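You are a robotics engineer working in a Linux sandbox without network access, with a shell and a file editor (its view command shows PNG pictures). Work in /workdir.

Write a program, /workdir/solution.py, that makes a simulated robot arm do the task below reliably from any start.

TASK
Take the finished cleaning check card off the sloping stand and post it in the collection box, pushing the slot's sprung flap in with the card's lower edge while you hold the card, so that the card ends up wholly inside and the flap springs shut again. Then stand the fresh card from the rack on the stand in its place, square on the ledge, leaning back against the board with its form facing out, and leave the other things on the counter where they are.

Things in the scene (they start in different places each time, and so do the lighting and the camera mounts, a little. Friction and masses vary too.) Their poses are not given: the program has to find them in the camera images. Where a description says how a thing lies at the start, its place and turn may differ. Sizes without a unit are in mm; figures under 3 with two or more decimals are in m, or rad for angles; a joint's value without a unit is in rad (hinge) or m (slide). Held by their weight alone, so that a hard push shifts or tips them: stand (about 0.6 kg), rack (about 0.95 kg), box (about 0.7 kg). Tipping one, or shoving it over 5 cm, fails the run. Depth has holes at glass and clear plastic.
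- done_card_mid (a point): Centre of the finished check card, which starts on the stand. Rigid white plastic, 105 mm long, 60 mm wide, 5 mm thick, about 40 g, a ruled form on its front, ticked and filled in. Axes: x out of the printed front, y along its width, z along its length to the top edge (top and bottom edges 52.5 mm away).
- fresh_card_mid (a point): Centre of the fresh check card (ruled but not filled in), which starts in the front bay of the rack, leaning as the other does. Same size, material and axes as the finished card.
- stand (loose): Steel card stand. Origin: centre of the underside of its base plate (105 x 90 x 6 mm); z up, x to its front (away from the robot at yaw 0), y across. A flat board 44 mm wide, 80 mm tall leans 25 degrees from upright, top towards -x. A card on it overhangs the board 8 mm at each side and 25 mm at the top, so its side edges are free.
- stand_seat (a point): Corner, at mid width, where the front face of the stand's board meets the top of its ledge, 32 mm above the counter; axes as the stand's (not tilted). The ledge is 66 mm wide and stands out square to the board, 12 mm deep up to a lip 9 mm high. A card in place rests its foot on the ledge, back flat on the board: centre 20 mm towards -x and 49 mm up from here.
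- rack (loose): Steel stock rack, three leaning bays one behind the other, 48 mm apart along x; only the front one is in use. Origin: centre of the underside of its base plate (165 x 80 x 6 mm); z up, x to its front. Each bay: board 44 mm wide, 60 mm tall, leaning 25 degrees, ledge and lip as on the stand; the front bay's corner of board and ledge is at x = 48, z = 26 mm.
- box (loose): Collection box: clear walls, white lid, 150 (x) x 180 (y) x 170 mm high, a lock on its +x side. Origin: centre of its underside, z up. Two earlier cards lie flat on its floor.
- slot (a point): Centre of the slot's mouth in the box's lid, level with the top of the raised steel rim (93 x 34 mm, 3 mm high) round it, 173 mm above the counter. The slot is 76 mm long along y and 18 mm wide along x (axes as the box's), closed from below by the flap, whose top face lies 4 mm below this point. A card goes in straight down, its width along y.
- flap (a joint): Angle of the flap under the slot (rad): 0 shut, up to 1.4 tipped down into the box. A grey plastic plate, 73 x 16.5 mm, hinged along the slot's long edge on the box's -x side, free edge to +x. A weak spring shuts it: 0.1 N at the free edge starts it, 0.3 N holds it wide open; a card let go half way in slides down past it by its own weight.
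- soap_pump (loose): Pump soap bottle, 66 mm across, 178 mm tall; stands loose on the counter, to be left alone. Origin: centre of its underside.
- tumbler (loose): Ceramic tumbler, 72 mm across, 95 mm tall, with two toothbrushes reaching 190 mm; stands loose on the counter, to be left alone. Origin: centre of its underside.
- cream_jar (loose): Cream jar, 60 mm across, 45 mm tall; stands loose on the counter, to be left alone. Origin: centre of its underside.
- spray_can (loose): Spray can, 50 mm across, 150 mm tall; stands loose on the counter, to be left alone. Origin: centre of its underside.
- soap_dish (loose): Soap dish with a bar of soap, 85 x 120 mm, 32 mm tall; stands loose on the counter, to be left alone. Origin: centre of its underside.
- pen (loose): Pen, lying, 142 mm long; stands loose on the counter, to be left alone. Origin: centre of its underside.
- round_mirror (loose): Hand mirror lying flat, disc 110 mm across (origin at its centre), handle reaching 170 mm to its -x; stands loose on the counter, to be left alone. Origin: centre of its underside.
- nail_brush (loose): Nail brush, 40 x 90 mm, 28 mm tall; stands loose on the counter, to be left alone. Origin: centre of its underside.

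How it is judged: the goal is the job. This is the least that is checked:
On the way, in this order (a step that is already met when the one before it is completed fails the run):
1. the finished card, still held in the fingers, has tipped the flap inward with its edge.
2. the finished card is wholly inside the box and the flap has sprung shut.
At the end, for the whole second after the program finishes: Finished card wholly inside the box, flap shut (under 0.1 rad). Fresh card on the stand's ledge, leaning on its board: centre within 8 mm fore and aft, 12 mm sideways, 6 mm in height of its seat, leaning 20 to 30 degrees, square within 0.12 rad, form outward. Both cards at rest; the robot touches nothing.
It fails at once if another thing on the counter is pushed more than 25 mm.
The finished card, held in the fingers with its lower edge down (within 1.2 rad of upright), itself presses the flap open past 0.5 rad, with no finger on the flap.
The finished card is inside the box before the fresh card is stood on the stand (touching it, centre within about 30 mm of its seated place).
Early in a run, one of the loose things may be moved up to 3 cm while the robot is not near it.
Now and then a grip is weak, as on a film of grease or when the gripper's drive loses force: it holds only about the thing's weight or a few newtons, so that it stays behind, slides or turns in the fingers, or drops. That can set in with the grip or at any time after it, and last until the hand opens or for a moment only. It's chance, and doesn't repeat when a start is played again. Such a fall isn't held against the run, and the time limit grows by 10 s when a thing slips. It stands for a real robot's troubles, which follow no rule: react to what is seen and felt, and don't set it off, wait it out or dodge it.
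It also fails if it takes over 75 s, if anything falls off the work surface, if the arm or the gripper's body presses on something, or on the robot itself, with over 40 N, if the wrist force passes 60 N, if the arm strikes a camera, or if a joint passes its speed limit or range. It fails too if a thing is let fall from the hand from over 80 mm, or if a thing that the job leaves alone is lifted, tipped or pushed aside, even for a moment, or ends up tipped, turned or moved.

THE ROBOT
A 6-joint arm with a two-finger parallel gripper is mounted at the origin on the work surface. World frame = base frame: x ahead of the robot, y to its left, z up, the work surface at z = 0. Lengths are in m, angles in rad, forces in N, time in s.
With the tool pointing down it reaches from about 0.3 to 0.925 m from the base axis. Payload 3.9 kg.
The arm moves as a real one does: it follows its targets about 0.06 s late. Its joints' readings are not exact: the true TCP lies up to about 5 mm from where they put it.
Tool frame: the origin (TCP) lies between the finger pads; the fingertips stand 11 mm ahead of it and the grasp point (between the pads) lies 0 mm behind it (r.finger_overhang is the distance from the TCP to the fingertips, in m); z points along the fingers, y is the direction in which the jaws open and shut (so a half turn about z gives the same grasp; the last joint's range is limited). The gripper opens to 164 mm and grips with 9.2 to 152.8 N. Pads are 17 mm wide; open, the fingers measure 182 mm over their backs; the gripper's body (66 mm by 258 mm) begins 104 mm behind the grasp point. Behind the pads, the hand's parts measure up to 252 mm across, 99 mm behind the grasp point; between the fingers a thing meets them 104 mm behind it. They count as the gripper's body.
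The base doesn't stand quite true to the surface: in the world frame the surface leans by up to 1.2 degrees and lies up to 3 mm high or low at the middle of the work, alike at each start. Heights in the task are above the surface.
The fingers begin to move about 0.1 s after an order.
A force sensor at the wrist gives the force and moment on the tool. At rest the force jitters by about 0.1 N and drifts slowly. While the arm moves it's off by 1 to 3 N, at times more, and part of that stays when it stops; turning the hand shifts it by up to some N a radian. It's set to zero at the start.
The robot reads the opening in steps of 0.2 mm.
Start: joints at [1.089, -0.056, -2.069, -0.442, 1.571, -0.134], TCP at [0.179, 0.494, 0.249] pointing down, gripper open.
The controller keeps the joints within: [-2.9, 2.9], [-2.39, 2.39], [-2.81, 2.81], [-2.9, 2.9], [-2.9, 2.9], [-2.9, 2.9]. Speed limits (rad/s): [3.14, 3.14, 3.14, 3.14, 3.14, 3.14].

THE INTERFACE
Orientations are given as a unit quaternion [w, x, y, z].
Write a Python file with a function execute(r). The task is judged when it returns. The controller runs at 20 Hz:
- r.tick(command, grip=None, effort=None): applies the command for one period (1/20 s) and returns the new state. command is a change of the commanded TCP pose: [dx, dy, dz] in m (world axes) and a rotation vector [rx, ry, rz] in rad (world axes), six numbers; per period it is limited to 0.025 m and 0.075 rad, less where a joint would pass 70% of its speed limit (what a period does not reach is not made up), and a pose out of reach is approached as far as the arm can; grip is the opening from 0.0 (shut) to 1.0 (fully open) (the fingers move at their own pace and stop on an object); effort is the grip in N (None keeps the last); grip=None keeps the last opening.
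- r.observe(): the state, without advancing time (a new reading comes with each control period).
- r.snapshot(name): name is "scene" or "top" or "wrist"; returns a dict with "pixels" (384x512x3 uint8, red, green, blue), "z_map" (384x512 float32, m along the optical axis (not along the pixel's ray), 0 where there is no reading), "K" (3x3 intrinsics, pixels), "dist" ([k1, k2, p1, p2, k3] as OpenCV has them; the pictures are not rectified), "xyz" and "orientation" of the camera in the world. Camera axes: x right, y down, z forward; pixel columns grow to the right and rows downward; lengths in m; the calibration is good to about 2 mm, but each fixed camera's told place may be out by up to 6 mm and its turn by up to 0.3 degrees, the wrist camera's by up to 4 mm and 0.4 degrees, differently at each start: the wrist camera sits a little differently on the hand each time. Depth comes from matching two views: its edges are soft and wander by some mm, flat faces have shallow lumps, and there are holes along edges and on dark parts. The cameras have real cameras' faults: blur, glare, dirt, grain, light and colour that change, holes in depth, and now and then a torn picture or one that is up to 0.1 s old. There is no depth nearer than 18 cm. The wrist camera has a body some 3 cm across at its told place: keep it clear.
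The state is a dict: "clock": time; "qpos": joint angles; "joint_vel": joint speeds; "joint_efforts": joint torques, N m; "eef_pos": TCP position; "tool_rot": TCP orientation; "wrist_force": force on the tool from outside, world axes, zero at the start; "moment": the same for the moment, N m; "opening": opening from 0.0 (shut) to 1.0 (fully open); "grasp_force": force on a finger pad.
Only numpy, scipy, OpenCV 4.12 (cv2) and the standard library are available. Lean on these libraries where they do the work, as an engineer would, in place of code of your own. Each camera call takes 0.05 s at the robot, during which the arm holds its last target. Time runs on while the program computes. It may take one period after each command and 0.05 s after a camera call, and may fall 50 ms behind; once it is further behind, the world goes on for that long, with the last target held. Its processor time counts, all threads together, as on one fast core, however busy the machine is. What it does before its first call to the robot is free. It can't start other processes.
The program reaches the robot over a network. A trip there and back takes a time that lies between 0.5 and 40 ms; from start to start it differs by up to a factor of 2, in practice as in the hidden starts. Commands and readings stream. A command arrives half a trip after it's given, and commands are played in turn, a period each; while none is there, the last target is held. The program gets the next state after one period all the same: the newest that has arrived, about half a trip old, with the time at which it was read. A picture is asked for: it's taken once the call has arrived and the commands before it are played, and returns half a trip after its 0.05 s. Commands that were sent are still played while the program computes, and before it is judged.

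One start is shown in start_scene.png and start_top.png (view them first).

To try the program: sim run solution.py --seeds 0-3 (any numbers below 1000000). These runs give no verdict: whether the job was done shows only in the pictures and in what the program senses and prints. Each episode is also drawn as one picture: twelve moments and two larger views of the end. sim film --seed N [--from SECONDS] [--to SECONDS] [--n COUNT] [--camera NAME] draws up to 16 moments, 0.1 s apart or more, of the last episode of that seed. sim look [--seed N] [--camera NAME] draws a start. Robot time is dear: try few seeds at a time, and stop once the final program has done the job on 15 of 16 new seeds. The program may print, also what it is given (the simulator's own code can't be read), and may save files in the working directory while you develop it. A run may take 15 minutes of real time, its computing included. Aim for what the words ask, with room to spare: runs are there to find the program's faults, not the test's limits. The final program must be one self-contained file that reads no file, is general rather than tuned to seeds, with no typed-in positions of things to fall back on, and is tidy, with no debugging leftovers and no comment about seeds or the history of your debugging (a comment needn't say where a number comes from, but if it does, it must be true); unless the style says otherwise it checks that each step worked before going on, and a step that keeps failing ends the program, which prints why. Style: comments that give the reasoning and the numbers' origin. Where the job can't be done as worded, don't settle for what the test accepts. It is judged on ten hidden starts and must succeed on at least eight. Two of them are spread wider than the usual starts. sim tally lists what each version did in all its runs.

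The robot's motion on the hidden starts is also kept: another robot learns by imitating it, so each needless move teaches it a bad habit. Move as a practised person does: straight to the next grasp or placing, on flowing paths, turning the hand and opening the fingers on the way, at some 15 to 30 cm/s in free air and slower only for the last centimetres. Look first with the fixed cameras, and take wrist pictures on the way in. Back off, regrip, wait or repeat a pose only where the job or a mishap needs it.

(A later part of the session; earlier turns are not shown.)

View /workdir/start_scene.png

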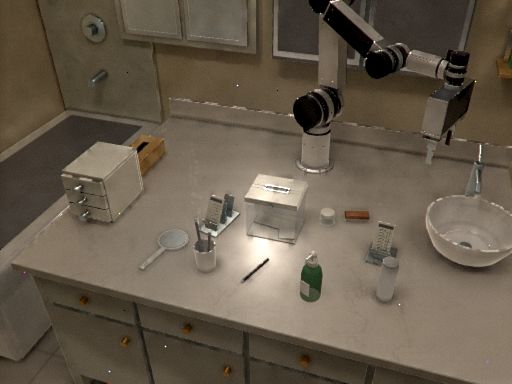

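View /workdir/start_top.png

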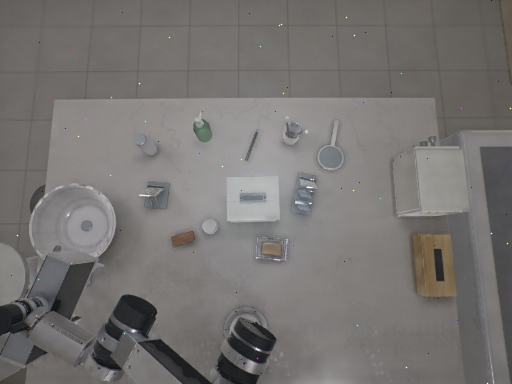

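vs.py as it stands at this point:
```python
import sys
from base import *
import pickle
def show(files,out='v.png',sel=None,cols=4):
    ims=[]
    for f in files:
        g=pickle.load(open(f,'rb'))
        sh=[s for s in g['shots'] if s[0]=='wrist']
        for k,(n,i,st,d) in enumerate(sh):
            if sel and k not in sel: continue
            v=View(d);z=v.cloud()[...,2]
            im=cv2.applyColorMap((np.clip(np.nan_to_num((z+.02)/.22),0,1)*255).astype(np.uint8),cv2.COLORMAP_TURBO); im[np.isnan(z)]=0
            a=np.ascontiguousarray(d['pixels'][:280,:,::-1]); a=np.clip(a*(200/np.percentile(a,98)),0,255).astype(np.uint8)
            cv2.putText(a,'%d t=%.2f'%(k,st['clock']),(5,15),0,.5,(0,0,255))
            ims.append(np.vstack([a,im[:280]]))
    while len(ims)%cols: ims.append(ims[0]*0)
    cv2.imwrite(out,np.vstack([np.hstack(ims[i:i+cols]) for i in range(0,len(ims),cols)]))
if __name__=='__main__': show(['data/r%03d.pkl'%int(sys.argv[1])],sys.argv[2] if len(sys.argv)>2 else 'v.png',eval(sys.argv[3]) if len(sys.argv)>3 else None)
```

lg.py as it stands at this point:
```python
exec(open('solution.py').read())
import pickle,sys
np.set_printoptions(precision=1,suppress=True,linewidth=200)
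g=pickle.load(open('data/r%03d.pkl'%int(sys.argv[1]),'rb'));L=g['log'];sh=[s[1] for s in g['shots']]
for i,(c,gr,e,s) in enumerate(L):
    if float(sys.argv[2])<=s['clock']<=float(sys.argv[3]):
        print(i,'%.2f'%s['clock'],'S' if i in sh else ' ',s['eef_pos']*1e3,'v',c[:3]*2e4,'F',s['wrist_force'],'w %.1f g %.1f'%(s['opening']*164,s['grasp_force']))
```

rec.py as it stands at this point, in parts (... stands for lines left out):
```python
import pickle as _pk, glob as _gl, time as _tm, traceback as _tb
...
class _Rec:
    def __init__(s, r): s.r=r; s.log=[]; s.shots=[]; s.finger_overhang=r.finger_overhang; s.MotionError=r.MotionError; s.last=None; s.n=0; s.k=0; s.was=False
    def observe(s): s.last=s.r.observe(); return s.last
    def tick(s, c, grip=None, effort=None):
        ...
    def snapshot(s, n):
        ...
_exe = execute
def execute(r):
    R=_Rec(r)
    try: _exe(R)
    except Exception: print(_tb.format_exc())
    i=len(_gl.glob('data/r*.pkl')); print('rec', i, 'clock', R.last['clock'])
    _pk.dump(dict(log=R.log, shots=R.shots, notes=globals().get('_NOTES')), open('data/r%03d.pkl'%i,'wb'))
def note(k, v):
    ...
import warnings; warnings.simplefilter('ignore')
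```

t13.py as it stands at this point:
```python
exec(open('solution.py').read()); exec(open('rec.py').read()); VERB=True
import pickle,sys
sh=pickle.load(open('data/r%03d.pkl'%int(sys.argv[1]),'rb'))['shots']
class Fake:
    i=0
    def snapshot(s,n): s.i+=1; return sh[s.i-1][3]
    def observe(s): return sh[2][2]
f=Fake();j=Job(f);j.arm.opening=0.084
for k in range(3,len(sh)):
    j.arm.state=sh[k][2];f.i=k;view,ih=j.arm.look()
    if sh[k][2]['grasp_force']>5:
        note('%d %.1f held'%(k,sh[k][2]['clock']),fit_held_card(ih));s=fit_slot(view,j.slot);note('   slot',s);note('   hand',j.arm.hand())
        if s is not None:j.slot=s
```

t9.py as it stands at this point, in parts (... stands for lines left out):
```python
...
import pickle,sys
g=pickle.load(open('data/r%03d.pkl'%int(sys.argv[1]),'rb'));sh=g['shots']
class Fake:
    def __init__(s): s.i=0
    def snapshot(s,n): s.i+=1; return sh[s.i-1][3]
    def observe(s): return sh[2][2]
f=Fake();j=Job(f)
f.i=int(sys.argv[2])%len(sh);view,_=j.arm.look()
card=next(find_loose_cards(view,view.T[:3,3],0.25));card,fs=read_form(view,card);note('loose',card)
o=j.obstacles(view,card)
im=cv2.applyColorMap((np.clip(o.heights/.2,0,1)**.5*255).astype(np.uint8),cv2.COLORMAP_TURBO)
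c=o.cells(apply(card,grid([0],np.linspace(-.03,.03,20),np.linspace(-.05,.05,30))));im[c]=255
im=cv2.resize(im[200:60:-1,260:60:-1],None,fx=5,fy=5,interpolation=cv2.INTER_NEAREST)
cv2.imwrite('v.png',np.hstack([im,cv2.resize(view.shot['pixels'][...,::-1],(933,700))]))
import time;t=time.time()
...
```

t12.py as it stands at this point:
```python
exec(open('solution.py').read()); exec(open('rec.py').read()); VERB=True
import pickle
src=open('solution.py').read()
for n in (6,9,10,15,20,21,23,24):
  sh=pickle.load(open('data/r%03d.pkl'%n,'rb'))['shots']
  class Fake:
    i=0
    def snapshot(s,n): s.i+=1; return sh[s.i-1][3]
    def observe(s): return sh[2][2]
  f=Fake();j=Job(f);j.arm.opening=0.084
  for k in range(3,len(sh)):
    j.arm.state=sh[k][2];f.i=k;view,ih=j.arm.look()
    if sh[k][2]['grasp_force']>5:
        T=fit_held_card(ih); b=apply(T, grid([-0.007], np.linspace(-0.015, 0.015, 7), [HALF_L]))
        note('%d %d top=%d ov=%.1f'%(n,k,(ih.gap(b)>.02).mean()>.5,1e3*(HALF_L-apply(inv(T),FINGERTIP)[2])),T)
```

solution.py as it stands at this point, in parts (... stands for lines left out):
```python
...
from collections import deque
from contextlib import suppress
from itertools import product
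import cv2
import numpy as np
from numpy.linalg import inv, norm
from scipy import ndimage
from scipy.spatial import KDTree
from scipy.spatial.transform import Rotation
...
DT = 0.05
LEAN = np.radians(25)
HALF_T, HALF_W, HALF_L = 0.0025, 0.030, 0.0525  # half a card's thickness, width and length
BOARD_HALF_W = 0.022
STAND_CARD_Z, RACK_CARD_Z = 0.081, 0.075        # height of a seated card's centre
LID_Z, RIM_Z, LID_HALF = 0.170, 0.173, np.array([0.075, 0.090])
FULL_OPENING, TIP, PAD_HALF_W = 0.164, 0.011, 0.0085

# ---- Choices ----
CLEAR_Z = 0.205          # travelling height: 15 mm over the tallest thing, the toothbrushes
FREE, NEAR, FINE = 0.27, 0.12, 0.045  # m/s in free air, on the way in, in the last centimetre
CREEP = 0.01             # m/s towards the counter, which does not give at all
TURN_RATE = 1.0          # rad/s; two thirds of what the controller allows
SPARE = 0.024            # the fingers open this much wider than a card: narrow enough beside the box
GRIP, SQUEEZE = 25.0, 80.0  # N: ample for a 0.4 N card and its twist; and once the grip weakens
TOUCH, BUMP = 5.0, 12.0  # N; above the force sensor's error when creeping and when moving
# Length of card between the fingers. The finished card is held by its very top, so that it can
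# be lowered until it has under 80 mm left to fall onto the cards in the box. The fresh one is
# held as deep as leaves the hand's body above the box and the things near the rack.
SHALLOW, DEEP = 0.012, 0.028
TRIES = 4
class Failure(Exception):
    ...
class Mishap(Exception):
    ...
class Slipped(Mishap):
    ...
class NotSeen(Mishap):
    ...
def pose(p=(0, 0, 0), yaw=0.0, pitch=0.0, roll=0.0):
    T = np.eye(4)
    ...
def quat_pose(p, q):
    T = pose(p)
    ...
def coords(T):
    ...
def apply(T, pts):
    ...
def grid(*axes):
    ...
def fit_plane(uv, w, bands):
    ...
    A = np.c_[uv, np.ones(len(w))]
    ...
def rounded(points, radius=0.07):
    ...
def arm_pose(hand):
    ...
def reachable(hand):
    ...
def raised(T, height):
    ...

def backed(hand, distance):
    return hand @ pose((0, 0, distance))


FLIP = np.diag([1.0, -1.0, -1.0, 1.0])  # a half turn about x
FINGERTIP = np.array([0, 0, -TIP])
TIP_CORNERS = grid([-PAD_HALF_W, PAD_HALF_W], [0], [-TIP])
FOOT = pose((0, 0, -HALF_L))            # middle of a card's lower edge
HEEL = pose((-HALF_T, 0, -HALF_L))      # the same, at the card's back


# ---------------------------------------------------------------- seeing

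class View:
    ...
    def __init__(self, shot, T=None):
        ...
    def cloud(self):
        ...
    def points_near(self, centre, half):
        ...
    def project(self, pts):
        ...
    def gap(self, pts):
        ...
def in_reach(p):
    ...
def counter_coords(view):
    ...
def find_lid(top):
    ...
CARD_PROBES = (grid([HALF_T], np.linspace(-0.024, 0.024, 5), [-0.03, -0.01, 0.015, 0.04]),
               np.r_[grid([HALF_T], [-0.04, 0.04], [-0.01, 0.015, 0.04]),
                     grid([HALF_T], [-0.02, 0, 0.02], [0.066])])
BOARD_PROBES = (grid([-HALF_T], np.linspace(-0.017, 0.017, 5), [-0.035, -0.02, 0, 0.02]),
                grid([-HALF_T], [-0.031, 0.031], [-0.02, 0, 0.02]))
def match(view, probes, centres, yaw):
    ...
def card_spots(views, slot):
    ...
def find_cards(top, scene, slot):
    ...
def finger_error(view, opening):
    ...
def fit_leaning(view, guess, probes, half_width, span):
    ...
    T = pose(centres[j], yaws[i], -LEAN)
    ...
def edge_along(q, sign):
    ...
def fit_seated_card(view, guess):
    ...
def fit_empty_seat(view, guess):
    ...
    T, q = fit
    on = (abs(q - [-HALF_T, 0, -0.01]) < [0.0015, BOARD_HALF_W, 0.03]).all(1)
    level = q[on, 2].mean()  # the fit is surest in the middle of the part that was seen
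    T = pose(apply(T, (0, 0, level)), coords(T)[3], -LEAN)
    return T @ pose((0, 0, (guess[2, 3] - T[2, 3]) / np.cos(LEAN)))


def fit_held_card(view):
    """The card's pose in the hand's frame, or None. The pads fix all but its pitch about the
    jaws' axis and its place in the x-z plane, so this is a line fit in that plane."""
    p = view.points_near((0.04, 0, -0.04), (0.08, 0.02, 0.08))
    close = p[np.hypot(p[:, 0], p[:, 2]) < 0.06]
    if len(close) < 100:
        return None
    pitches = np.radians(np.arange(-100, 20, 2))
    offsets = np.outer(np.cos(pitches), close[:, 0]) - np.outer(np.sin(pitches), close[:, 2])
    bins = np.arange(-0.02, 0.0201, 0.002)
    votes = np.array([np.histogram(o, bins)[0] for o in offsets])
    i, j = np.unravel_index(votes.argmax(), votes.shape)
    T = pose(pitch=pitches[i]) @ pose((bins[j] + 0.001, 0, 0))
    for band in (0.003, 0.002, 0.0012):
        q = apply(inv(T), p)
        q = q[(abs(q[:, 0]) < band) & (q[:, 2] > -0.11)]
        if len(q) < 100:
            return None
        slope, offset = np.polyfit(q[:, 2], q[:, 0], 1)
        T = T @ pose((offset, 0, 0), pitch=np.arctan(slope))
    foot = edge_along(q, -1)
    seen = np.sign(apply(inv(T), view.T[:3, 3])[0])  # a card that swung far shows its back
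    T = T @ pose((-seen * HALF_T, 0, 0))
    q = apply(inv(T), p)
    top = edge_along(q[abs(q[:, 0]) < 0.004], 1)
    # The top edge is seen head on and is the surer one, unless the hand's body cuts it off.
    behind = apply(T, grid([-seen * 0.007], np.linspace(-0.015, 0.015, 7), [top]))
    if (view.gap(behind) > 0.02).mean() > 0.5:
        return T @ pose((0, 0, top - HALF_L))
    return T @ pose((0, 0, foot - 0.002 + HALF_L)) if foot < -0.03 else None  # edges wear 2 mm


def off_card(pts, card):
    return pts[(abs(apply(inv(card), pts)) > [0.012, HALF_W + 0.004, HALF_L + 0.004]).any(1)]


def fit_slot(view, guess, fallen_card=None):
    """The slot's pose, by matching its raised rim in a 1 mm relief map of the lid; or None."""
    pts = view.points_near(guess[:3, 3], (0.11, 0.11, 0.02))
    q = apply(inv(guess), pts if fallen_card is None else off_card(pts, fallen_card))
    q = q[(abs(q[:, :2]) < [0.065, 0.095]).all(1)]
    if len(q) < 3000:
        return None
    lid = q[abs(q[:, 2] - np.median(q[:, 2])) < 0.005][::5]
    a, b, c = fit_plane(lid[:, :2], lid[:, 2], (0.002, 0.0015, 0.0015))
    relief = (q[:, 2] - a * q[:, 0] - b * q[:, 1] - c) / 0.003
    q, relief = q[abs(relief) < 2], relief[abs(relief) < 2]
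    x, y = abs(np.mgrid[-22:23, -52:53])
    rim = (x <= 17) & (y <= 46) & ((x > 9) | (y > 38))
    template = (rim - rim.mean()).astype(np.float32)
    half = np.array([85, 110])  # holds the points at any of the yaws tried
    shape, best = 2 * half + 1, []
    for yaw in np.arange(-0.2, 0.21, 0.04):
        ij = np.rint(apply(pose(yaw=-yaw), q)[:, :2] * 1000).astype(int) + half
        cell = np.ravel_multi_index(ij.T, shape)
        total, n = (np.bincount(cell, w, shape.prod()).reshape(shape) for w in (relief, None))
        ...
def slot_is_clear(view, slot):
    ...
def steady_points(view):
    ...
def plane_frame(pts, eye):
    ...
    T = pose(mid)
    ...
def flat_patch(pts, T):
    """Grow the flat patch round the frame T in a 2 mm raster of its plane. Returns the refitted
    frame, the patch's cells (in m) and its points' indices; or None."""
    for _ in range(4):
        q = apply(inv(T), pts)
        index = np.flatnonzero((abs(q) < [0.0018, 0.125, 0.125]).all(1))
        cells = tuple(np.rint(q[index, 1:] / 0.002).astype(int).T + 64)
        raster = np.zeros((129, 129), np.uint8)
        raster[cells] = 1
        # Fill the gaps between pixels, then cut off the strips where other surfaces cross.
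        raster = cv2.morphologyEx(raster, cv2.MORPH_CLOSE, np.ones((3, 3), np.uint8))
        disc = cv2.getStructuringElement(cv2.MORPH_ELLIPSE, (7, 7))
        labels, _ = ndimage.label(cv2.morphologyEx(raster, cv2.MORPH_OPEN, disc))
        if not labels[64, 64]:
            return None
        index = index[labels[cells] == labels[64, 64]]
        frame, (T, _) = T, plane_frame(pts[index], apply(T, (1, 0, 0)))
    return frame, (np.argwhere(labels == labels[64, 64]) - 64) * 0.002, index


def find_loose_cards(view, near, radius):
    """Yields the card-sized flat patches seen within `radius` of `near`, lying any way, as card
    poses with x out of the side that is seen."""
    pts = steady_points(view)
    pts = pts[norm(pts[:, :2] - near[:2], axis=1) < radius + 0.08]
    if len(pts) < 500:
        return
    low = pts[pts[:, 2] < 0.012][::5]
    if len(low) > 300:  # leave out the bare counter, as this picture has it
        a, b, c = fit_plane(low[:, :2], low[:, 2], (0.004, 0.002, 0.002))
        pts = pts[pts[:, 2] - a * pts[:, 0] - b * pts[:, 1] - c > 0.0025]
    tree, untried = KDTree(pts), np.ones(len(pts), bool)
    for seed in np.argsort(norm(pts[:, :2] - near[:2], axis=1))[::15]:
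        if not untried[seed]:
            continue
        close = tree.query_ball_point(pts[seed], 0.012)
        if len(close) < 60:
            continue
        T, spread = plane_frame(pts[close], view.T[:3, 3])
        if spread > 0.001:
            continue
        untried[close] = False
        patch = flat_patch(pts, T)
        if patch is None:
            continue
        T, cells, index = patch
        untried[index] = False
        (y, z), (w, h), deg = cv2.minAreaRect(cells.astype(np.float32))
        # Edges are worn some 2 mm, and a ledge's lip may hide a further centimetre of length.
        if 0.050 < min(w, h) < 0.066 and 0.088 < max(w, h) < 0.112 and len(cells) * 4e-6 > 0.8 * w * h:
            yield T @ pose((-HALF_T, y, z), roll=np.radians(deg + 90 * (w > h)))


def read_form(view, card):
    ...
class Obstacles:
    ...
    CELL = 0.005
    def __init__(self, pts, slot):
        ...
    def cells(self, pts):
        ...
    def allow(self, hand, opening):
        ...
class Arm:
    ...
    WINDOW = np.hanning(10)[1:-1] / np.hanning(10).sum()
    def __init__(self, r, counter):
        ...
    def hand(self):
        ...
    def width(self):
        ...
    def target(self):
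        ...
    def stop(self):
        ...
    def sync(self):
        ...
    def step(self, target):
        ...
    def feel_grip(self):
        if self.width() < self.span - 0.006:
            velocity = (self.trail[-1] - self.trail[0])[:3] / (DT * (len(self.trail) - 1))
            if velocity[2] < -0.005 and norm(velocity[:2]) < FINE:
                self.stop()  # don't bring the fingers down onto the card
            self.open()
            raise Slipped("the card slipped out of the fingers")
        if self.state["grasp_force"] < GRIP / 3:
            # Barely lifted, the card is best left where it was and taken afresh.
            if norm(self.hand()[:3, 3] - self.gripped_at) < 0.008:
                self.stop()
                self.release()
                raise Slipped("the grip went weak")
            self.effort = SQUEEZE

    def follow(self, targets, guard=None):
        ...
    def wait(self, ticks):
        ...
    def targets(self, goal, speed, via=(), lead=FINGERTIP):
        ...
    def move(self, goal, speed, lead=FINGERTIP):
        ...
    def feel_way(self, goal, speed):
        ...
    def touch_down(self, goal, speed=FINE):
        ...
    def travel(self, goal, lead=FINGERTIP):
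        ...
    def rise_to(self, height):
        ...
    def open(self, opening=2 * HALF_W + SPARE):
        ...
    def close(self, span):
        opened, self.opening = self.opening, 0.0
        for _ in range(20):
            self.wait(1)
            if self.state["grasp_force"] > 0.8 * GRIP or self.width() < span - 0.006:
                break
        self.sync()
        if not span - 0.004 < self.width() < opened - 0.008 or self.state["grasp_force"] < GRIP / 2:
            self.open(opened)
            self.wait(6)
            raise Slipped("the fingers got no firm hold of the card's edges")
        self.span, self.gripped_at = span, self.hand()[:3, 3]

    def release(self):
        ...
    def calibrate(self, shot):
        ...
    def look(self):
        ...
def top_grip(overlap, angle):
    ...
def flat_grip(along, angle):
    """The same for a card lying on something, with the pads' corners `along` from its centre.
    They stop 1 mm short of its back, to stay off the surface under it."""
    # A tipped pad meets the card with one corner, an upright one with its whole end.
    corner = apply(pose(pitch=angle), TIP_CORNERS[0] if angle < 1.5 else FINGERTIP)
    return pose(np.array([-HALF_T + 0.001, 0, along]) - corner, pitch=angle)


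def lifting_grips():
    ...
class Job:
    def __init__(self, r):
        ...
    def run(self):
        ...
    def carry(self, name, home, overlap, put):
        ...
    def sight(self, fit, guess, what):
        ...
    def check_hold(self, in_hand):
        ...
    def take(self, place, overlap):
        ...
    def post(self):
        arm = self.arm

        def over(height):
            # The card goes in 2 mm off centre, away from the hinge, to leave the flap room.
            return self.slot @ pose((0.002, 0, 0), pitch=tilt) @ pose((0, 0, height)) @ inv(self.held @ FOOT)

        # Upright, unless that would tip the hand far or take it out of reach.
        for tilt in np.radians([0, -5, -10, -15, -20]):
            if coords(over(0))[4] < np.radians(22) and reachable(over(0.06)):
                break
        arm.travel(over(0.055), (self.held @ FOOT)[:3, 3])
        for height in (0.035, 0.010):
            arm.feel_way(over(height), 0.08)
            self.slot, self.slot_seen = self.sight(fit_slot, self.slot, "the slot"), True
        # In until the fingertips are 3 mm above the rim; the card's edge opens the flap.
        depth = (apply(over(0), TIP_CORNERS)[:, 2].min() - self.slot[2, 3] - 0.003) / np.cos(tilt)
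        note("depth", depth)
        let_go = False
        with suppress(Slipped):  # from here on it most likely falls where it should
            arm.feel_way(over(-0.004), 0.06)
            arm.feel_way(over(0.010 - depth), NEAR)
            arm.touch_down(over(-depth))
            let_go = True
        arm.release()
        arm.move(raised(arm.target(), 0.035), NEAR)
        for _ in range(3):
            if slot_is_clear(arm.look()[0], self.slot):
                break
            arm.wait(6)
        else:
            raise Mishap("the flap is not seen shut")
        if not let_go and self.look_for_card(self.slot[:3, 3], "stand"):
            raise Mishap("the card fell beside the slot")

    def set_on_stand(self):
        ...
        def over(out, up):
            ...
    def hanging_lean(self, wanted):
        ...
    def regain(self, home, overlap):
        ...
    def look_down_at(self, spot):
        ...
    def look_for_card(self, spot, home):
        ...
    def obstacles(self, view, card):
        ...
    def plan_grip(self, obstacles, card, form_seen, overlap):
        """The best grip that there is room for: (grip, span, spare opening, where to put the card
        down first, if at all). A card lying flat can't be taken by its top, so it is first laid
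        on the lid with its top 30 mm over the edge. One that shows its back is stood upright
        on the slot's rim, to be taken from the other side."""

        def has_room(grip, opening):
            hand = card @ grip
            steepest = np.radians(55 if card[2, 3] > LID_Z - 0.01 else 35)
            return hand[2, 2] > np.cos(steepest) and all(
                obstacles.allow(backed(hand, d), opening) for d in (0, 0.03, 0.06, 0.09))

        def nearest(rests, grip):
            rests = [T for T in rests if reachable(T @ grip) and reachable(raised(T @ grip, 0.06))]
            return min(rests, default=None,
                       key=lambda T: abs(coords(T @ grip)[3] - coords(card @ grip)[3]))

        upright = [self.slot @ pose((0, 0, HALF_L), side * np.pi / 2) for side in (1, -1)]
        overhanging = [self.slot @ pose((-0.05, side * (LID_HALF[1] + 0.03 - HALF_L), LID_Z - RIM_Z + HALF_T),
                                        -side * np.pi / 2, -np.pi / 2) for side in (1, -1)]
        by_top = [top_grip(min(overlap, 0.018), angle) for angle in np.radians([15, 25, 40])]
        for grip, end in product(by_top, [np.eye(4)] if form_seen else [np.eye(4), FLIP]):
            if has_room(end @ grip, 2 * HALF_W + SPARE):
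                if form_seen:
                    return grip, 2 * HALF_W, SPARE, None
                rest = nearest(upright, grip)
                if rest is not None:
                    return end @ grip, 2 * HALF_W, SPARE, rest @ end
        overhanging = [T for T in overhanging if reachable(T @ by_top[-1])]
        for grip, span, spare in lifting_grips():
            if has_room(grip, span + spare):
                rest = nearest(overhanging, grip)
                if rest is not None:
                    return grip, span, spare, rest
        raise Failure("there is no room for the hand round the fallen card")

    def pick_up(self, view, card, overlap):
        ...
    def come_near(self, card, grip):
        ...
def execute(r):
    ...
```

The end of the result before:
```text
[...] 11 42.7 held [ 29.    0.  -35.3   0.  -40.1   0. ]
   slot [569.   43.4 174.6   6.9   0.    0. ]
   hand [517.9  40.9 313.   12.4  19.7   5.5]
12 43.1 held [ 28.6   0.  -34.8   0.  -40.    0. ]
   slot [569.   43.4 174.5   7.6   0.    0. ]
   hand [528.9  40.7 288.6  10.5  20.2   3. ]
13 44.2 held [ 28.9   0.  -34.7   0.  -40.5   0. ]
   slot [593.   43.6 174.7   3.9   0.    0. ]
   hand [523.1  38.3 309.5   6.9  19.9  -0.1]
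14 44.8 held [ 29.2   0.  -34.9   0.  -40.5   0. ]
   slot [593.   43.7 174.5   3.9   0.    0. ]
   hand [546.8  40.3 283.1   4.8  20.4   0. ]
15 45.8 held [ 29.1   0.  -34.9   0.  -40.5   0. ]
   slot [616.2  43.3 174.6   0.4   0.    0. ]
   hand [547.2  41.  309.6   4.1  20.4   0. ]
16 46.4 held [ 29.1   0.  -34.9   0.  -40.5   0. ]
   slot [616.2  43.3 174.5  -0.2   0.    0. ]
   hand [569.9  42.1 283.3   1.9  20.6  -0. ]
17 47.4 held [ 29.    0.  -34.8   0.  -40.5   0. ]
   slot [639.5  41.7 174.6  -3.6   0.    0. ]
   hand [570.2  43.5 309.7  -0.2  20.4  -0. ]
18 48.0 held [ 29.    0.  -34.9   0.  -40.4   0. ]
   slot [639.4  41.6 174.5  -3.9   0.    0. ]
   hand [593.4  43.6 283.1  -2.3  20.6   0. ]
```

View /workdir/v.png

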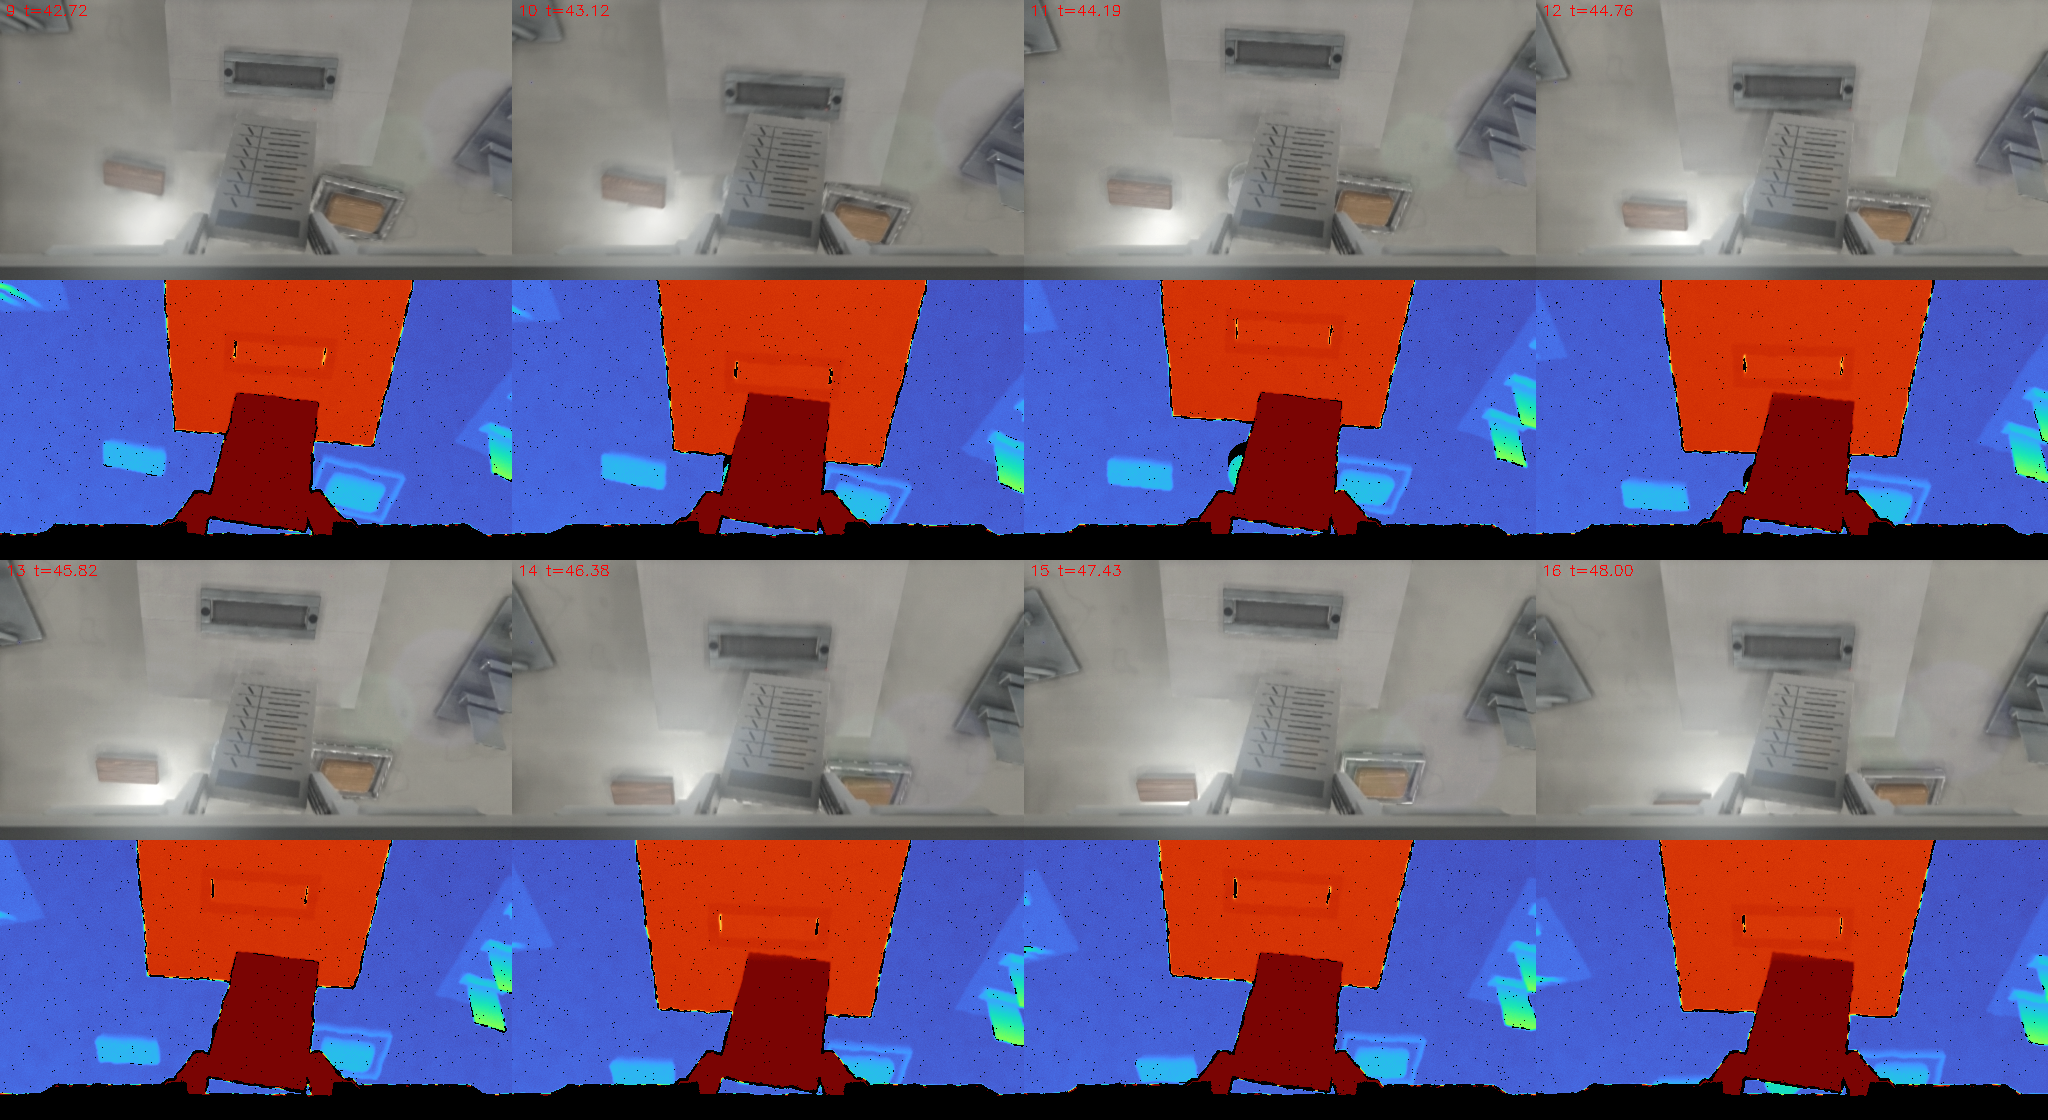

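```bash
cd /workdir; python3 - <<'E'
import pickle,glob,numpy as np
for f in sorted(glob.glob('data/r*.pkl'))[2:]:
    L=pickle.load(open(f,'rb'))['log'];out=[];run=[];firm=False
    for c,g,e,s in L:
        if g==0 and s['opening']*164<110 and s['opening']*164>55 and (firm or s['grasp_force']>3):
            firm=True
            if abs(s['grasp_force']-e)>3: run.append((round(s['clock'],2),round(s['grasp_force'],1),e,round(s['eef_pos'][2]*1e3)))
        elif g!=0 and g>0.4: firm=False
    if run: print(f,run[:24])
E
python3 - <<'E'
exec(open('solution.py').read()); exec(open('rec.py').read()); VERB=True
import pickle
sh=pickle.load(open('data/r026.pkl','rb'))['shots']
class Fake:
    i=0
    def snapshot(s,n): s.i+=1; return sh[s.i-1][3]
    def observe(s): return sh[2][2]
f=Fake();j=Job(f);j.arm.opening=0.084
for k in range(3,11):
    j.arm.state=sh[k][2];f.i=k;view,ih=j.arm.look()
    if k in (7,10):
        for T in list(find_loose_cards(view,np.array([.507,.1026,.174]),0.02))[:2]: print(k,T[:3,3].round(4),T[:3,2].round(3))
E
python3 vs.py 26 v.png "range(5,9)"; python3 lg.py 26 38.5 40.8 | cut -c1-120| awk 'NR%2'
```

View /workdir/v.png

```text
data/r004.pkl [(7.15, 28.2, 25.0, 188), (7.2, 34.7, 25.0, 187)]
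data/r010.pkl [(11.63, 5.1, 25.0, 118)]
data/r011.pkl [(12.69, 7.8, 25.0, 108), (12.74, 1.5, 25.0, 109), (12.79, 1.0, 25.0, 112), (12.84, 0.9, 25.0, 116), (12.89, 0.9, 25.0, 123), (12.94, 0.9, 25.0, 132), (12.99, 0.0, 25.0, 143)]
data/r012.pkl [(12.41, 0.0, 80.0, 288), (12.46, 0.0, 80.0, 288), (12.51, 0.0, 80.0, 288)]
data/r013.pkl [(4.76, 0.0, 80.0, 323), (4.81, 0.0, 80.0, 324), (4.86, 0.0, 80.0, 325), (11.14, 7.8, 25.0, 117), (25.67, 21.7, 25.0, 110), (25.72, 21.6, 25.0, 115), (25.77, 21.6, 25.0, 122), (25.82, 21.6, 25.0, 131), (25.87, 21.6, 25.0, 142), (25.92, 21.6, 25.0, 154), (25.97, 21.6, 25.0, 168), (26.02, 21.6, 25.0, 181), (26.07, 21.6, 25.0, 195), (26.12, 21.6, 25.0, 209), (26.17, 21.6, 25.0, 222), (26.22, 21.6, 25.0, 235), (26.27, 21.6, 25.0, 248), (26.32, 21.6, 25.0, 259), (26.37, 21.6, 25.0, 269), (26.42, 21.6, 25.0, 277), (26.47, 21.6, 25.0, 283), (26.52, 21.6, 25.0, 287), (26.57, 21.6, 25.0, 289), (26.62, 21.6, 25.0, 290)]
data/r014.pkl [(12.42, 14.4, 25.0, 285), (12.47, 12.3, 25.0, 285), (12.52, 12.1, 25.0, 286), (12.57, 12.1, 25.0, 286), (12.62, 12.1, 25.0, 286), (12.87, 0.0, 80.0, 286), (12.92, 0.0, 80.0, 286), (12.97, 0.0, 80.0, 286)]
data/r015.pkl [(12.77, 0.0, 80.0, 286), (12.82, 0.0, 80.0, 286), (12.87, 0.0, 80.0, 286)]
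data/r016.pkl [(7.02, 0.0, 80.0, 330), (7.07, 0.0, 80.0, 331), (7.12, 0.0, 80.0, 331), (26.52, 21.0, 25.0, 190), (47.36, 19.9, 25.0, 188)]
data/r017.pkl [(6.53, 0.0, 80.0, 321), (6.58, 0.0, 80.0, 322), (6.63, 0.0, 80.0, 323)]
data/r018.pkl [(12.72, 0.0, 80.0, 286), (12.78, 0.0, 80.0, 286), (12.82, 0.0, 80.0, 286)]
data/r019.pkl [(12.75, 0.0, 80.0, 286), (12.8, 0.0, 80.0, 286), (12.85, 0.0, 80.0, 286)]
data/r020.pkl [(5.89, 7.8, 25.0, 322), (5.94, 3.6, 80.0, 321), (5.99, 3.2, 80.0, 318), (13.06, 1.3, 80.0, 288), (13.11, 1.2, 80.0, 288)]
data/r021.pkl [(12.92, 4.0, 25.0, 289), (12.97, 1.9, 80.0, 288)]
data/r022.pkl [(4.36, 10.4, 25.0, 309), (4.41, 3.2, 25.0, 311), (12.72, 0.0, 80.0, 286), (12.77, 0.0, 80.0, 286), (12.82, 0.0, 80.0, 286)]
data/r024.pkl [(3.46, 10.4, 25.0, 130), (3.51, 1.8, 25.0, 132), (7.63, 0.0, 80.0, 328), (7.68, 0.0, 80.0, 328), (7.73, 0.0, 80.0, 328), (27.13, 18.7, 25.0, 108), (27.18, 18.0, 25.0, 111), (27.23, 18.0, 25.0, 116), (27.28, 18.0, 25.0, 122), (27.33, 18.0, 25.0, 131), (27.38, 18.0, 25.0, 142), (27.43, 18.0, 25.0, 155), (27.48, 18.0, 25.0, 168), (27.53, 18.0, 25.0, 182), (27.58, 18.0, 25.0, 195), (27.63, 18.0, 25.0, 209), (27.68, 18.0, 25.0, 222), (27.73, 18.0, 25.0, 235), (27.78, 18.0, 25.0, 247), (27.83, 18.0, 25.0, 258), (27.88, 18.0, 25.0, 267), (27.93, 18.0, 25.0, 273), (27.98, 18.0, 25.0, 279), (28.03, 18.0, 25.0, 282)]
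data/r026.pkl [(3.48, 15.6, 25.0, 130), (3.52, 10.6, 25.0, 131), (3.58, 10.1, 25.0, 134), (3.62, 10.0, 25.0, 138), (3.67, 10.0, 25.0, 145), (3.73, 10.0, 25.0, 154), (3.77, 10.0, 25.0, 165), (3.83, 10.0, 25.0, 178), (3.88, 10.0, 25.0, 191), (3.92, 10.0, 25.0, 206), (3.98, 10.0, 25.0, 220), (4.03, 10.0, 25.0, 234), (4.08, 10.0, 25.0, 247), (4.12, 10.0, 25.0, 260), (4.17, 10.0, 25.0, 272), (4.22, 10.0, 25.0, 283), (4.28, 10.0, 25.0, 292), (4.33, 10.0, 25.0, 299), (4.38, 10.0, 25.0, 304), (4.42, 10.0, 25.0, 308), (4.47, 10.0, 25.0, 310), (4.53, 10.0, 25.0, 312), (4.58, 10.0, 25.0, 313), (4.62, 10.0, 25.0, 314)]
7 [0.5073 0.1    0.176 ] [ 0.153 -0.988  0.01 ]
7 [0.51   0.0998 0.176 ] [-0.197  0.98  -0.01 ]
10 [0.5118 0.0935 0.1762] [-0.192  0.981 -0.009]
10 [0.512  0.0925 0.1762] [-0.19   0.982 -0.009]
749 38.51   [502.6 190.4 214.8] v [ 15.2 -95.6 -68.1] F [-1.8 -0.3  0.3] w 83.9 g 0.0
751 38.61   [504.1 180.8 207.9] v [ 15.2 -95.6 -68.1] F [-1.  -0.  -0.3] w 83.9 g 0.0
753 38.71   [505.6 171.2 201.4] v [ 15.  -94.  -67.1] F [-1.5 -0.5 -1. ] w 83.9 g 0.0
755 38.81   [507.2 162.  195.3] v [ 12.6 -78.4 -57.3] F [-0.9  0.1  0.1] w 83.9 g 0.0
757 38.91   [508.3 154.4 189.8] v [  8.7 -52.4 -40.8] F [-1.6 -0.7 -0.3] w 83.9 g 0.0
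759 39.01   [509.2 149.3 185.7] v [  6.2 -36.1 -30.4] F [-1.3 -0.4 -0.3] w 83.9 g 0.0
761 39.11   [509.8 145.7 182.7] v [  4.8 -27.4 -23.3] F [-0.8  0.3 -0.2] w 83.9 g 0.0
763 39.21   [510.3 143.1 180.4] v [  2.7 -15.4 -13.1] F [-1.2 -0.2 -1. ] w 83.9 g 0.0
765 39.31   [510.5 141.5 179.1] v [ 1.4 -8.3 -7. ] F [-0.8 -0.4 -0.6] w 83.9 g 0.0
767 39.41   [510.7 140.7 178.4] v [ 1.3 -7.6 -6.4] F [-1.1  0.  -0.1] w 83.9 g 0.0
769 39.51   [510.8 140.  177.7] v [ 1.3 -7.6 -6.4] F [-1.   0.2 -0.4] w 83.9 g 0.0
771 39.61   [510.9 139.2 177.1] v [ 1.3 -7.4 -6.3] F [-0.9 -0.1 -0.2] w 83.9 g 0.0
773 39.71   [511.  138.5 176.4] v [ 0.9 -5.4 -4.6] F [-1.3  0.  -0.5] w 83.9 g 0.0
775 39.81   [511.1 137.9 176. ] v [ 0.4 -2.1 -1.8] F [-1.5 -0.4 -0.7] w 83.9 g 0.0
777 39.91   [511.2 137.7 175.8] v [ 0.  -0.2 -0.2] F [-1.2 -0.3 -0.6] w 83.9 g 0.0
779 40.01   [511.2 137.7 175.8] v [0. 0. 0.] F [-1.4  0.1 -0.5] w 81.6 g 0.0
781 40.11   [511.1 137.7 175.8] v [0. 0. 0.] F [-3.3  1.3 -0.6] w 69.0 g 0.6
783 40.21   [511.1 137.7 175.8] v [0. 0. 0.] F [-1.3 -0.2 -0.5] w 61.3 g 24.4
785 40.31   [511.1 137.7 175.8] v [ 0.2 -0.1 14.1] F [-1.1 -0.4 -0.3] w 61.3 g 24.4
787 40.41   [510.4 137.2 176.6] v [ 0.9 -0.4 60. ] F [-1.3 -0.3 -2. ] w 61.3 g 24.4
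789 40.51   [510.5 137.1 183.1] v [  0.   -1.  104.6] F [-1.4 -0.3 -2.2] w 61.3 g 24.4
791 40.61   [510.9 137.1 194.3] v [-16.2  -5.1 106.4] F [-1.3 -1.3 -2.8] w 61.3 g 24.4
793 40.71   [509.9 137.  205.8] v [-42.6 -14.6  85.8] F [ 1.2  0.5 -1.9] w 61.3 g 24.4
```

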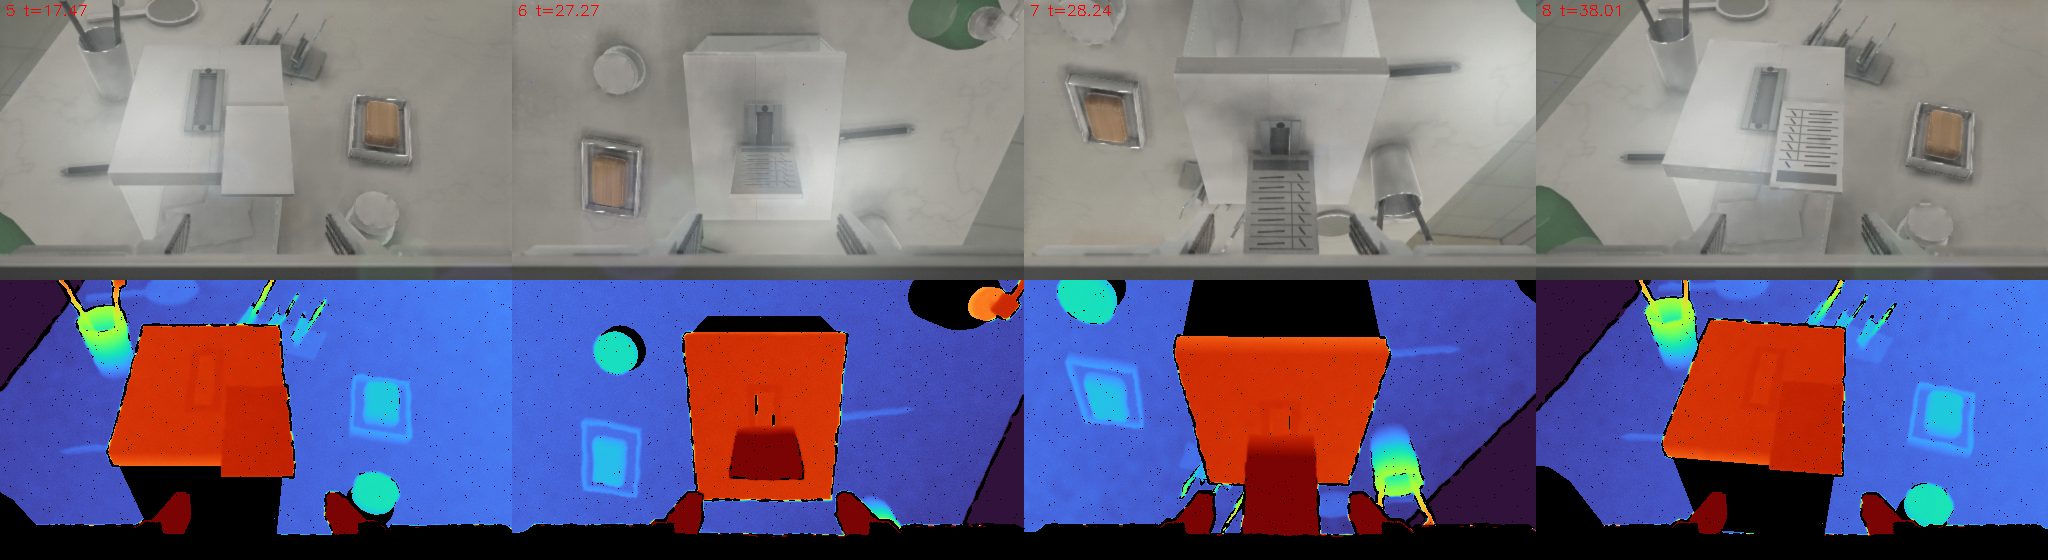

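```bash
cd /workdir; python3 - <<'E'
s=open('solution.py').read()
def rep(a,b):
    global s
    assert s.count(a)==1,(a,s.count(a)); s=s.replace(a,b)
i=s.index('def fit_held_card');j=s.index('def off_card')
s=s[:i]+'''def fit_held_card(view):
    """The card's pose in the hand's frame, or None. Seen along the jaws its face is a line
    near the TCP, which is found by voting and then refitted."""
    p = view.points_near((0.04, 0, -0.04), (0.08, 0.055, 0.08))
    middle = p[abs(p[:, 1]) < 0.02]
    close = middle[np.hypot(middle[:, 0], middle[:, 2]) < 0.06]
    if len(close) < 100:
        return None
    pitches = np.radians(np.arange(-70, 46, 2))
    offsets = np.outer(np.cos(pitches), close[:, 0]) - np.outer(np.sin(pitches), close[:, 2])
    bins = np.arange(-0.02, 0.0201, 0.002)
    votes = np.array([np.histogram(o, bins)[0] for o in offsets])
    i, j = np.unravel_index(votes.argmax(), votes.shape)
    T = pose(pitch=pitches[i]) @ pose((bins[j] + 0.001, 0, 0))
    for band in (0.003, 0.002, 0.0012):
        q = apply(inv(T), middle)
        q = q[(abs(q[:, 0]) < band) & (q[:, 2] > -0.11)]
        if len(q) < 100:
            return None
        slope, offset = np.polyfit(q[:, 2], q[:, 0], 1)
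        T = T @ pose((offset, 0, 0), pitch=np.arctan(slope))
    foot = edge_along(q, -1)
    T = T @ skew_in_pads(apply(inv(T), p), foot)
    seen = np.sign(apply(inv(T), view.T[:3, 3])[0])  # a card that swung far shows its back
    T = T @ pose((-seen * HALF_T, 0, 0))
    q = apply(inv(T), middle)
    top = edge_along(q[abs(q[:, 0]) < 0.004], 1)
    # The top edge is seen head on and is the surer one, unless the hand's body cuts it off.
    behind = apply(T, grid([-seen * 0.007], np.linspace(-0.015, 0.015, 7), [top]))
    if (view.gap(behind) > 0.02).mean() > 0.5:
        return T @ pose((0, 0, top - HALF_L))
    return T @ pose((0, 0, foot - 0.002 + HALF_L)) if foot < -0.03 else None  # edges wear 2 mm


def skew_in_pads(q, foot):
    """The turn of a held card in its own plane, from its middle line below the fingertips.
    The pads nearly always square it, so a skew within the edges' noise is taken to be none."""
    q = q[abs(q[:, 0]) < 0.0015]
    line = []
    for z in np.arange(foot + 0.012, -0.02, 0.006):
        y = q[abs(q[:, 2] - z) < 0.003, 1]
        if len(y) > 20 and 0.05 < np.ptp(y) < 0.066:
            line.append((z, (y.min() + y.max()) / 2))
    if len(line) < 4:
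        return np.eye(4)
    z, y = np.transpose(line)
    slope = (z @ y) / (z @ z)  # the line passes between the pads
    return pose(roll=-np.arctan(slope)) if abs(slope) > 0.04 else np.eye(4)


'''+s[j:]
rep('TIP_CORNERS = grid([-PAD_HALF_W, PAD_HALF_W], [0], [-TIP])','TIP_CORNERS = grid([-PAD_HALF_W, PAD_HALF_W], [-0.04, 0.04], [-TIP])  # when holding a card')
rep('TIP_CORNERS[0] if angle < 1.5 else FINGERTIP)','(-PAD_HALF_W if angle < 1.5 else 0, 0, -TIP))')
rep('GRIP, SQUEEZE = 25.0, 80.0 ','GRIP, SQUEEZE = 25.0, 120.0 ')
rep('''        if self.state["grasp_force"] < GRIP / 3:
            # Barely lifted, the card is best left where it was and taken afresh.
            if norm(self.hand()[:3, 3] - self.gripped_at) < 0.008:
                self.stop()
                self.release()
                raise Slipped("the grip went weak")
            self.effort = SQUEEZE''','''        force = self.state["grasp_force"]
        if force < 0.6 * GRIP and norm(self.hand()[:3, 3] - self.gripped_at) < 0.008:
            self.stop()  # barely lifted, the card is best left where it was and taken afresh
            self.release()
            raise Slipped("the grip went weak")
        if force < 0.8 * GRIP:
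            self.effort = SQUEEZE''')
rep('self.state["grasp_force"] > 0.8 * GRIP or','self.state["grasp_force"] > 0.9 * GRIP or')
rep('arm.feel_way(over(-0.004), 0.06)','arm.feel_way(over(-0.014), 0.06)  # the hand trails by 15 mm, so this is the way in')
rep('(-0.05, side *','(-0.054, side *')
rep('''    for _ in range(4):
        q = apply(inv(T), pts)
        index = np.flatnonzero((abs(q) < [0.0018, 0.125, 0.125]).all(1))''','''    band = 0.0018
    for _ in range(4):
        q = apply(inv(T), pts)
        index = np.flatnonzero((abs(q) < [band, 0.125, 0.125]).all(1))''')
rep('''        frame, (T, _) = T, plane_frame(pts[index], apply(T, (1, 0, 0)))
''','''        frame, (T, spread) = T, plane_frame(pts[index], apply(T, (1, 0, 0)))
        band = np.clip(2.5 * spread, 0.001, 0.0018)
''')
rep('''    """Yields the card-sized flat patches seen within `radius` of `near`, lying any way, as card
    poses with x out of the side that is seen."""''','''    """The card-sized flat patches seen within `radius` of `near`, lying any way, the most
    rectangular first; as card poses with x out of the side that is seen."""''')
rep('''    if len(pts) < 500:
        return
''','''    if len(pts) < 500:
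        return []
''')
rep('tree, untried = KDTree(pts), np.ones(len(pts), bool)','tree, untried, found = KDTree(pts), np.ones(len(pts), bool), []')
rep('''        if 0.050 < min(w, h) < 0.066 and 0.088 < max(w, h) < 0.112 and len(cells) * 4e-6 > 0.8 * w * h:
            yield T @ pose((-HALF_T, y, z), roll=np.radians(deg + 90 * (w > h)))
''','''        if 0.050 < min(w, h) < 0.066 and 0.088 < max(w, h) < 0.112:
            fill = len(cells) * 0.002 ** 2 / (w * h)
            found.append((fill, T @ pose((-HALF_T, y, z), roll=np.radians(deg + 90 * (w > h)))))
    return [card for fill, card in sorted(found, key=lambda f: -f[0]) if fill > 0.8]
''')
open('solution.py','w').write(s)
E
sed -i 's/card=next(find_loose_cards(view,view.T\[:3,3\],0.25))/card=find_loose_cards(view,view.T[:3,3],0.25)[0]/' t9.py
python3 t13.py 26 | grep held; sed -i 's/for n in (6,9/for n in (2,3,4,5,7,13,25,6,9/' t12.py; python3 t12.py | awk '{print $0}' | cut -c1-80 | awk '$NF!="]" || $(NF-1)!="0."'; cat > t14.py <<'E'
exec(open('solution.py').read()); exec(open('rec.py').read())
import pickle,time
np.set_printoptions(precision=3)
for n,ks in ((26,range(5,11)),(18,range(11,16)),(16,range(10,18)),(15,(10,11,12)),(13,(5,6,7)),(12,(-1,)),(17,(-1,)),(22,(11,12,13)),(24,range(7,10))):
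  sh=pickle.load(open('data/r%03d.pkl'%n,'rb'))['shots']
  class Fake:
    i=0
    def snapshot(s,n): s.i+=1; return sh[s.i-1][3]
    def observe(s): return sh[2][2]
  f=Fake();j=Job(f)
  for k in ks:
    if k>=len(sh): break
    f.i=k%len(sh);view,_=j.arm.look();t=time.time()
    C=find_loose_cards(view,apply(view.T,(0,0,.35)),0.2)
    print(n,k,'%.2f'%(time.time()-t),[((T[:3,3]*1e3).round(0).tolist(),round(float(np.degrees(np.arctan(T[0,2]/T[1,2]))),1)) for T in C[:3]], C and round(read_form(view,C[0])[1],2))
E
python3 t14.py
```

```text
11 42.7 held [ 28.9  -7.  -35.1   0.  -40.1  -8.7]
12 43.1 held [ 28.8  -7.  -35.1  -0.  -40.   -8.8]
13 44.2 held [ 29.1  -6.8 -34.9   0.  -40.5  -8.6]
14 44.8 held [ 29.1  -7.  -34.9  -0.  -40.5  -8.7]
15 45.8 held [ 29.   -7.  -34.8  -0.  -40.5  -8.7]
16 46.4 held [ 29.1  -7.1 -34.9   0.  -40.5  -8.8]
17 47.4 held [ 29.   -7.  -34.8   0.  -40.5  -8.7]
18 48.0 held [ 29.2  -7.  -35.1  -0.  -40.4  -8.7]
23 11 top=1 ov=27.7 [ -6.2  -1.9 -35.1   0.    9.1  -3.1]
26 5 1.14 [([447.0, 160.0, 5.0], 79.9), ([447.0, 160.0, 5.0], 79.8), ([447.0, 160.0, 5.0], 79.8)] 0.99
26 6 0.21 [([448.0, 160.0, 5.0], 79.7), ([448.0, 160.0, 5.0], 80.1), ([448.0, 160.0, 5.0], 79.8)] 0.99
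26 7 0.35 [([507.0, 102.0, 177.0], -9.6), ([507.0, 101.0, 177.0], -8.9), ([507.0, 102.0, 177.0], -9.0)] 0.99
26 8 0.56 [([567.0, 44.0, 227.0], -63.0), ([567.0, 44.0, 227.0], 81.8), ([566.0, 44.0, 226.0], 33.3)] 0.86
26 9 0.79 [([566.0, 43.0, 222.0], 62.9), ([566.0, 43.0, 222.0], 64.6), ([566.0, 43.0, 222.0], 60.6)] 0.8
26 10 0.40 [([512.0, 94.0, 178.0], -9.5), ([512.0, 94.0, 178.0], -9.4), ([511.0, 95.0, 178.0], -9.0)] 0.69
18 11 0.38 [([349.0, -17.0, 6.0], 88.4), ([349.0, -16.0, 6.0], 86.3), ([350.0, -17.0, 6.0], 88.4)] 0.96
18 12 0.31 [([346.0, -14.0, 6.0], 89.5), ([347.0, -14.0, 6.0], -89.4), ([347.0, -15.0, 6.0], 89.9)] 0.99
18 13 0.46 [([505.0, 91.0, 177.0], -12.7), ([504.0, 92.0, 177.0], -12.2), ([505.0, 91.0, 177.0], -12.7)] 0.99
18 14 0.64 [([565.0, 44.0, 226.0], 38.3), ([565.0, 44.0, 227.0], 58.2), ([565.0, 44.0, 227.0], -72.6)] 0.87
18 15 0.68 [([565.0, 44.0, 227.0], 76.5), ([565.0, 44.0, 226.0], 78.1), ([565.0, 44.0, 228.0], 47.5)] 0.87
16 10 0.48 [([578.0, -437.0, 2.0], -55.6), ([578.0, -436.0, 2.0], -55.8), ([577.0, -436.0, 2.0], -56.2)] 0.49
16 11 0.86 [([668.0, -30.0, 175.0], 6.3), ([668.0, -30.0, 175.0], 6.2), ([666.0, -30.0, 175.0], 6.9)] 0.57
16 12 0.85 [([643.0, -26.0, 175.0], -8.4)] 0.48
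16 13 0.38 [([644.0, -24.0, 175.0], -10.0), ([644.0, -25.0, 175.0], -9.9), ([644.0, -25.0, 175.0], -10.0)] 0.53
16 14 0.69 [([641.0, -28.0, 174.0], -12.6), ([641.0, -28.0, 174.0], -12.6)] 0.49
16 15 0.39 [([642.0, -28.0, 175.0], -13.4), ([641.0, -28.0, 175.0], -13.2), ([641.0, -28.0, 175.0], -13.5)] 0.54
16 16 0.56 [([620.0, -34.0, 174.0], -15.7), ([620.0, -33.0, 174.0], -16.0), ([621.0, -34.0, 174.0], -15.7)] 0.49
16 17 0.40 [([622.0, -33.0, 174.0], -17.3), ([619.0, -30.0, 174.0], -16.8)] 0.52
15 10 0.78 [([516.0, 24.0, 178.0], -76.8), ([516.0, 24.0, 178.0], -77.1), ([516.0, 24.0, 178.0], -76.8)] 0.63
15 11 0.73 [([516.0, 23.0, 177.0], -76.0), ([515.0, 23.0, 177.0], -76.3), ([516.0, 23.0, 177.0], -76.2)] 0.67
15 12 0.86 [([566.0, 44.0, 181.0], -8.4)] 0.75
13 5 1.03 [([468.0, 309.0, 1.0], -28.0), ([468.0, 308.0, 1.0], -29.1), ([468.0, 309.0, 1.0], -28.9)] 0.53
13 6 0.25 [([471.0, 308.0, 2.0], -28.3), ([470.0, 308.0, 2.0], -28.5), ([471.0, 308.0, 2.0], -28.5)] 0.66
13 7 0.96 [([521.0, 121.0, 176.0], 15.0)] 0.54
12 -1 0.89 [([417.0, -148.0, 3.0], 9.6), ([417.0, -147.0, 3.0], 9.8), ([417.0, -148.0, 3.0], 8.8)] 0.61
17 -1 1.84 [([595.0, -222.0, 3.0], 4.3), ([595.0, -222.0, 3.0], 4.5), ([595.0, -222.0, 3.0], 5.3)] 1.0
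22 11 0.45 [([449.0, 111.0, 6.0], 0.5), ([449.0, 110.0, 6.0], 0.5), ([450.0, 110.0, 6.0], 0.6)] 0.99
22 12 0.15 [] []
22 13 0.42 [([450.0, 110.0, 6.0], 1.9), ([449.0, 111.0, 6.0], 1.1), ([448.0, 110.0, 6.0], 0.9)] 0.97
24 7 0.62 [([540.0, 9.0, 179.0], 1.7)] 0.66
24 8 0.72 [([539.0, 9.0, 178.0], 1.4)] 0.69
24 9 0.57 [([530.0, -31.0, 177.0], -8.7), ([530.0, -31.0, 177.0], -8.6), ([530.0, -31.0, 177.0], -8.7)] 0.69
```

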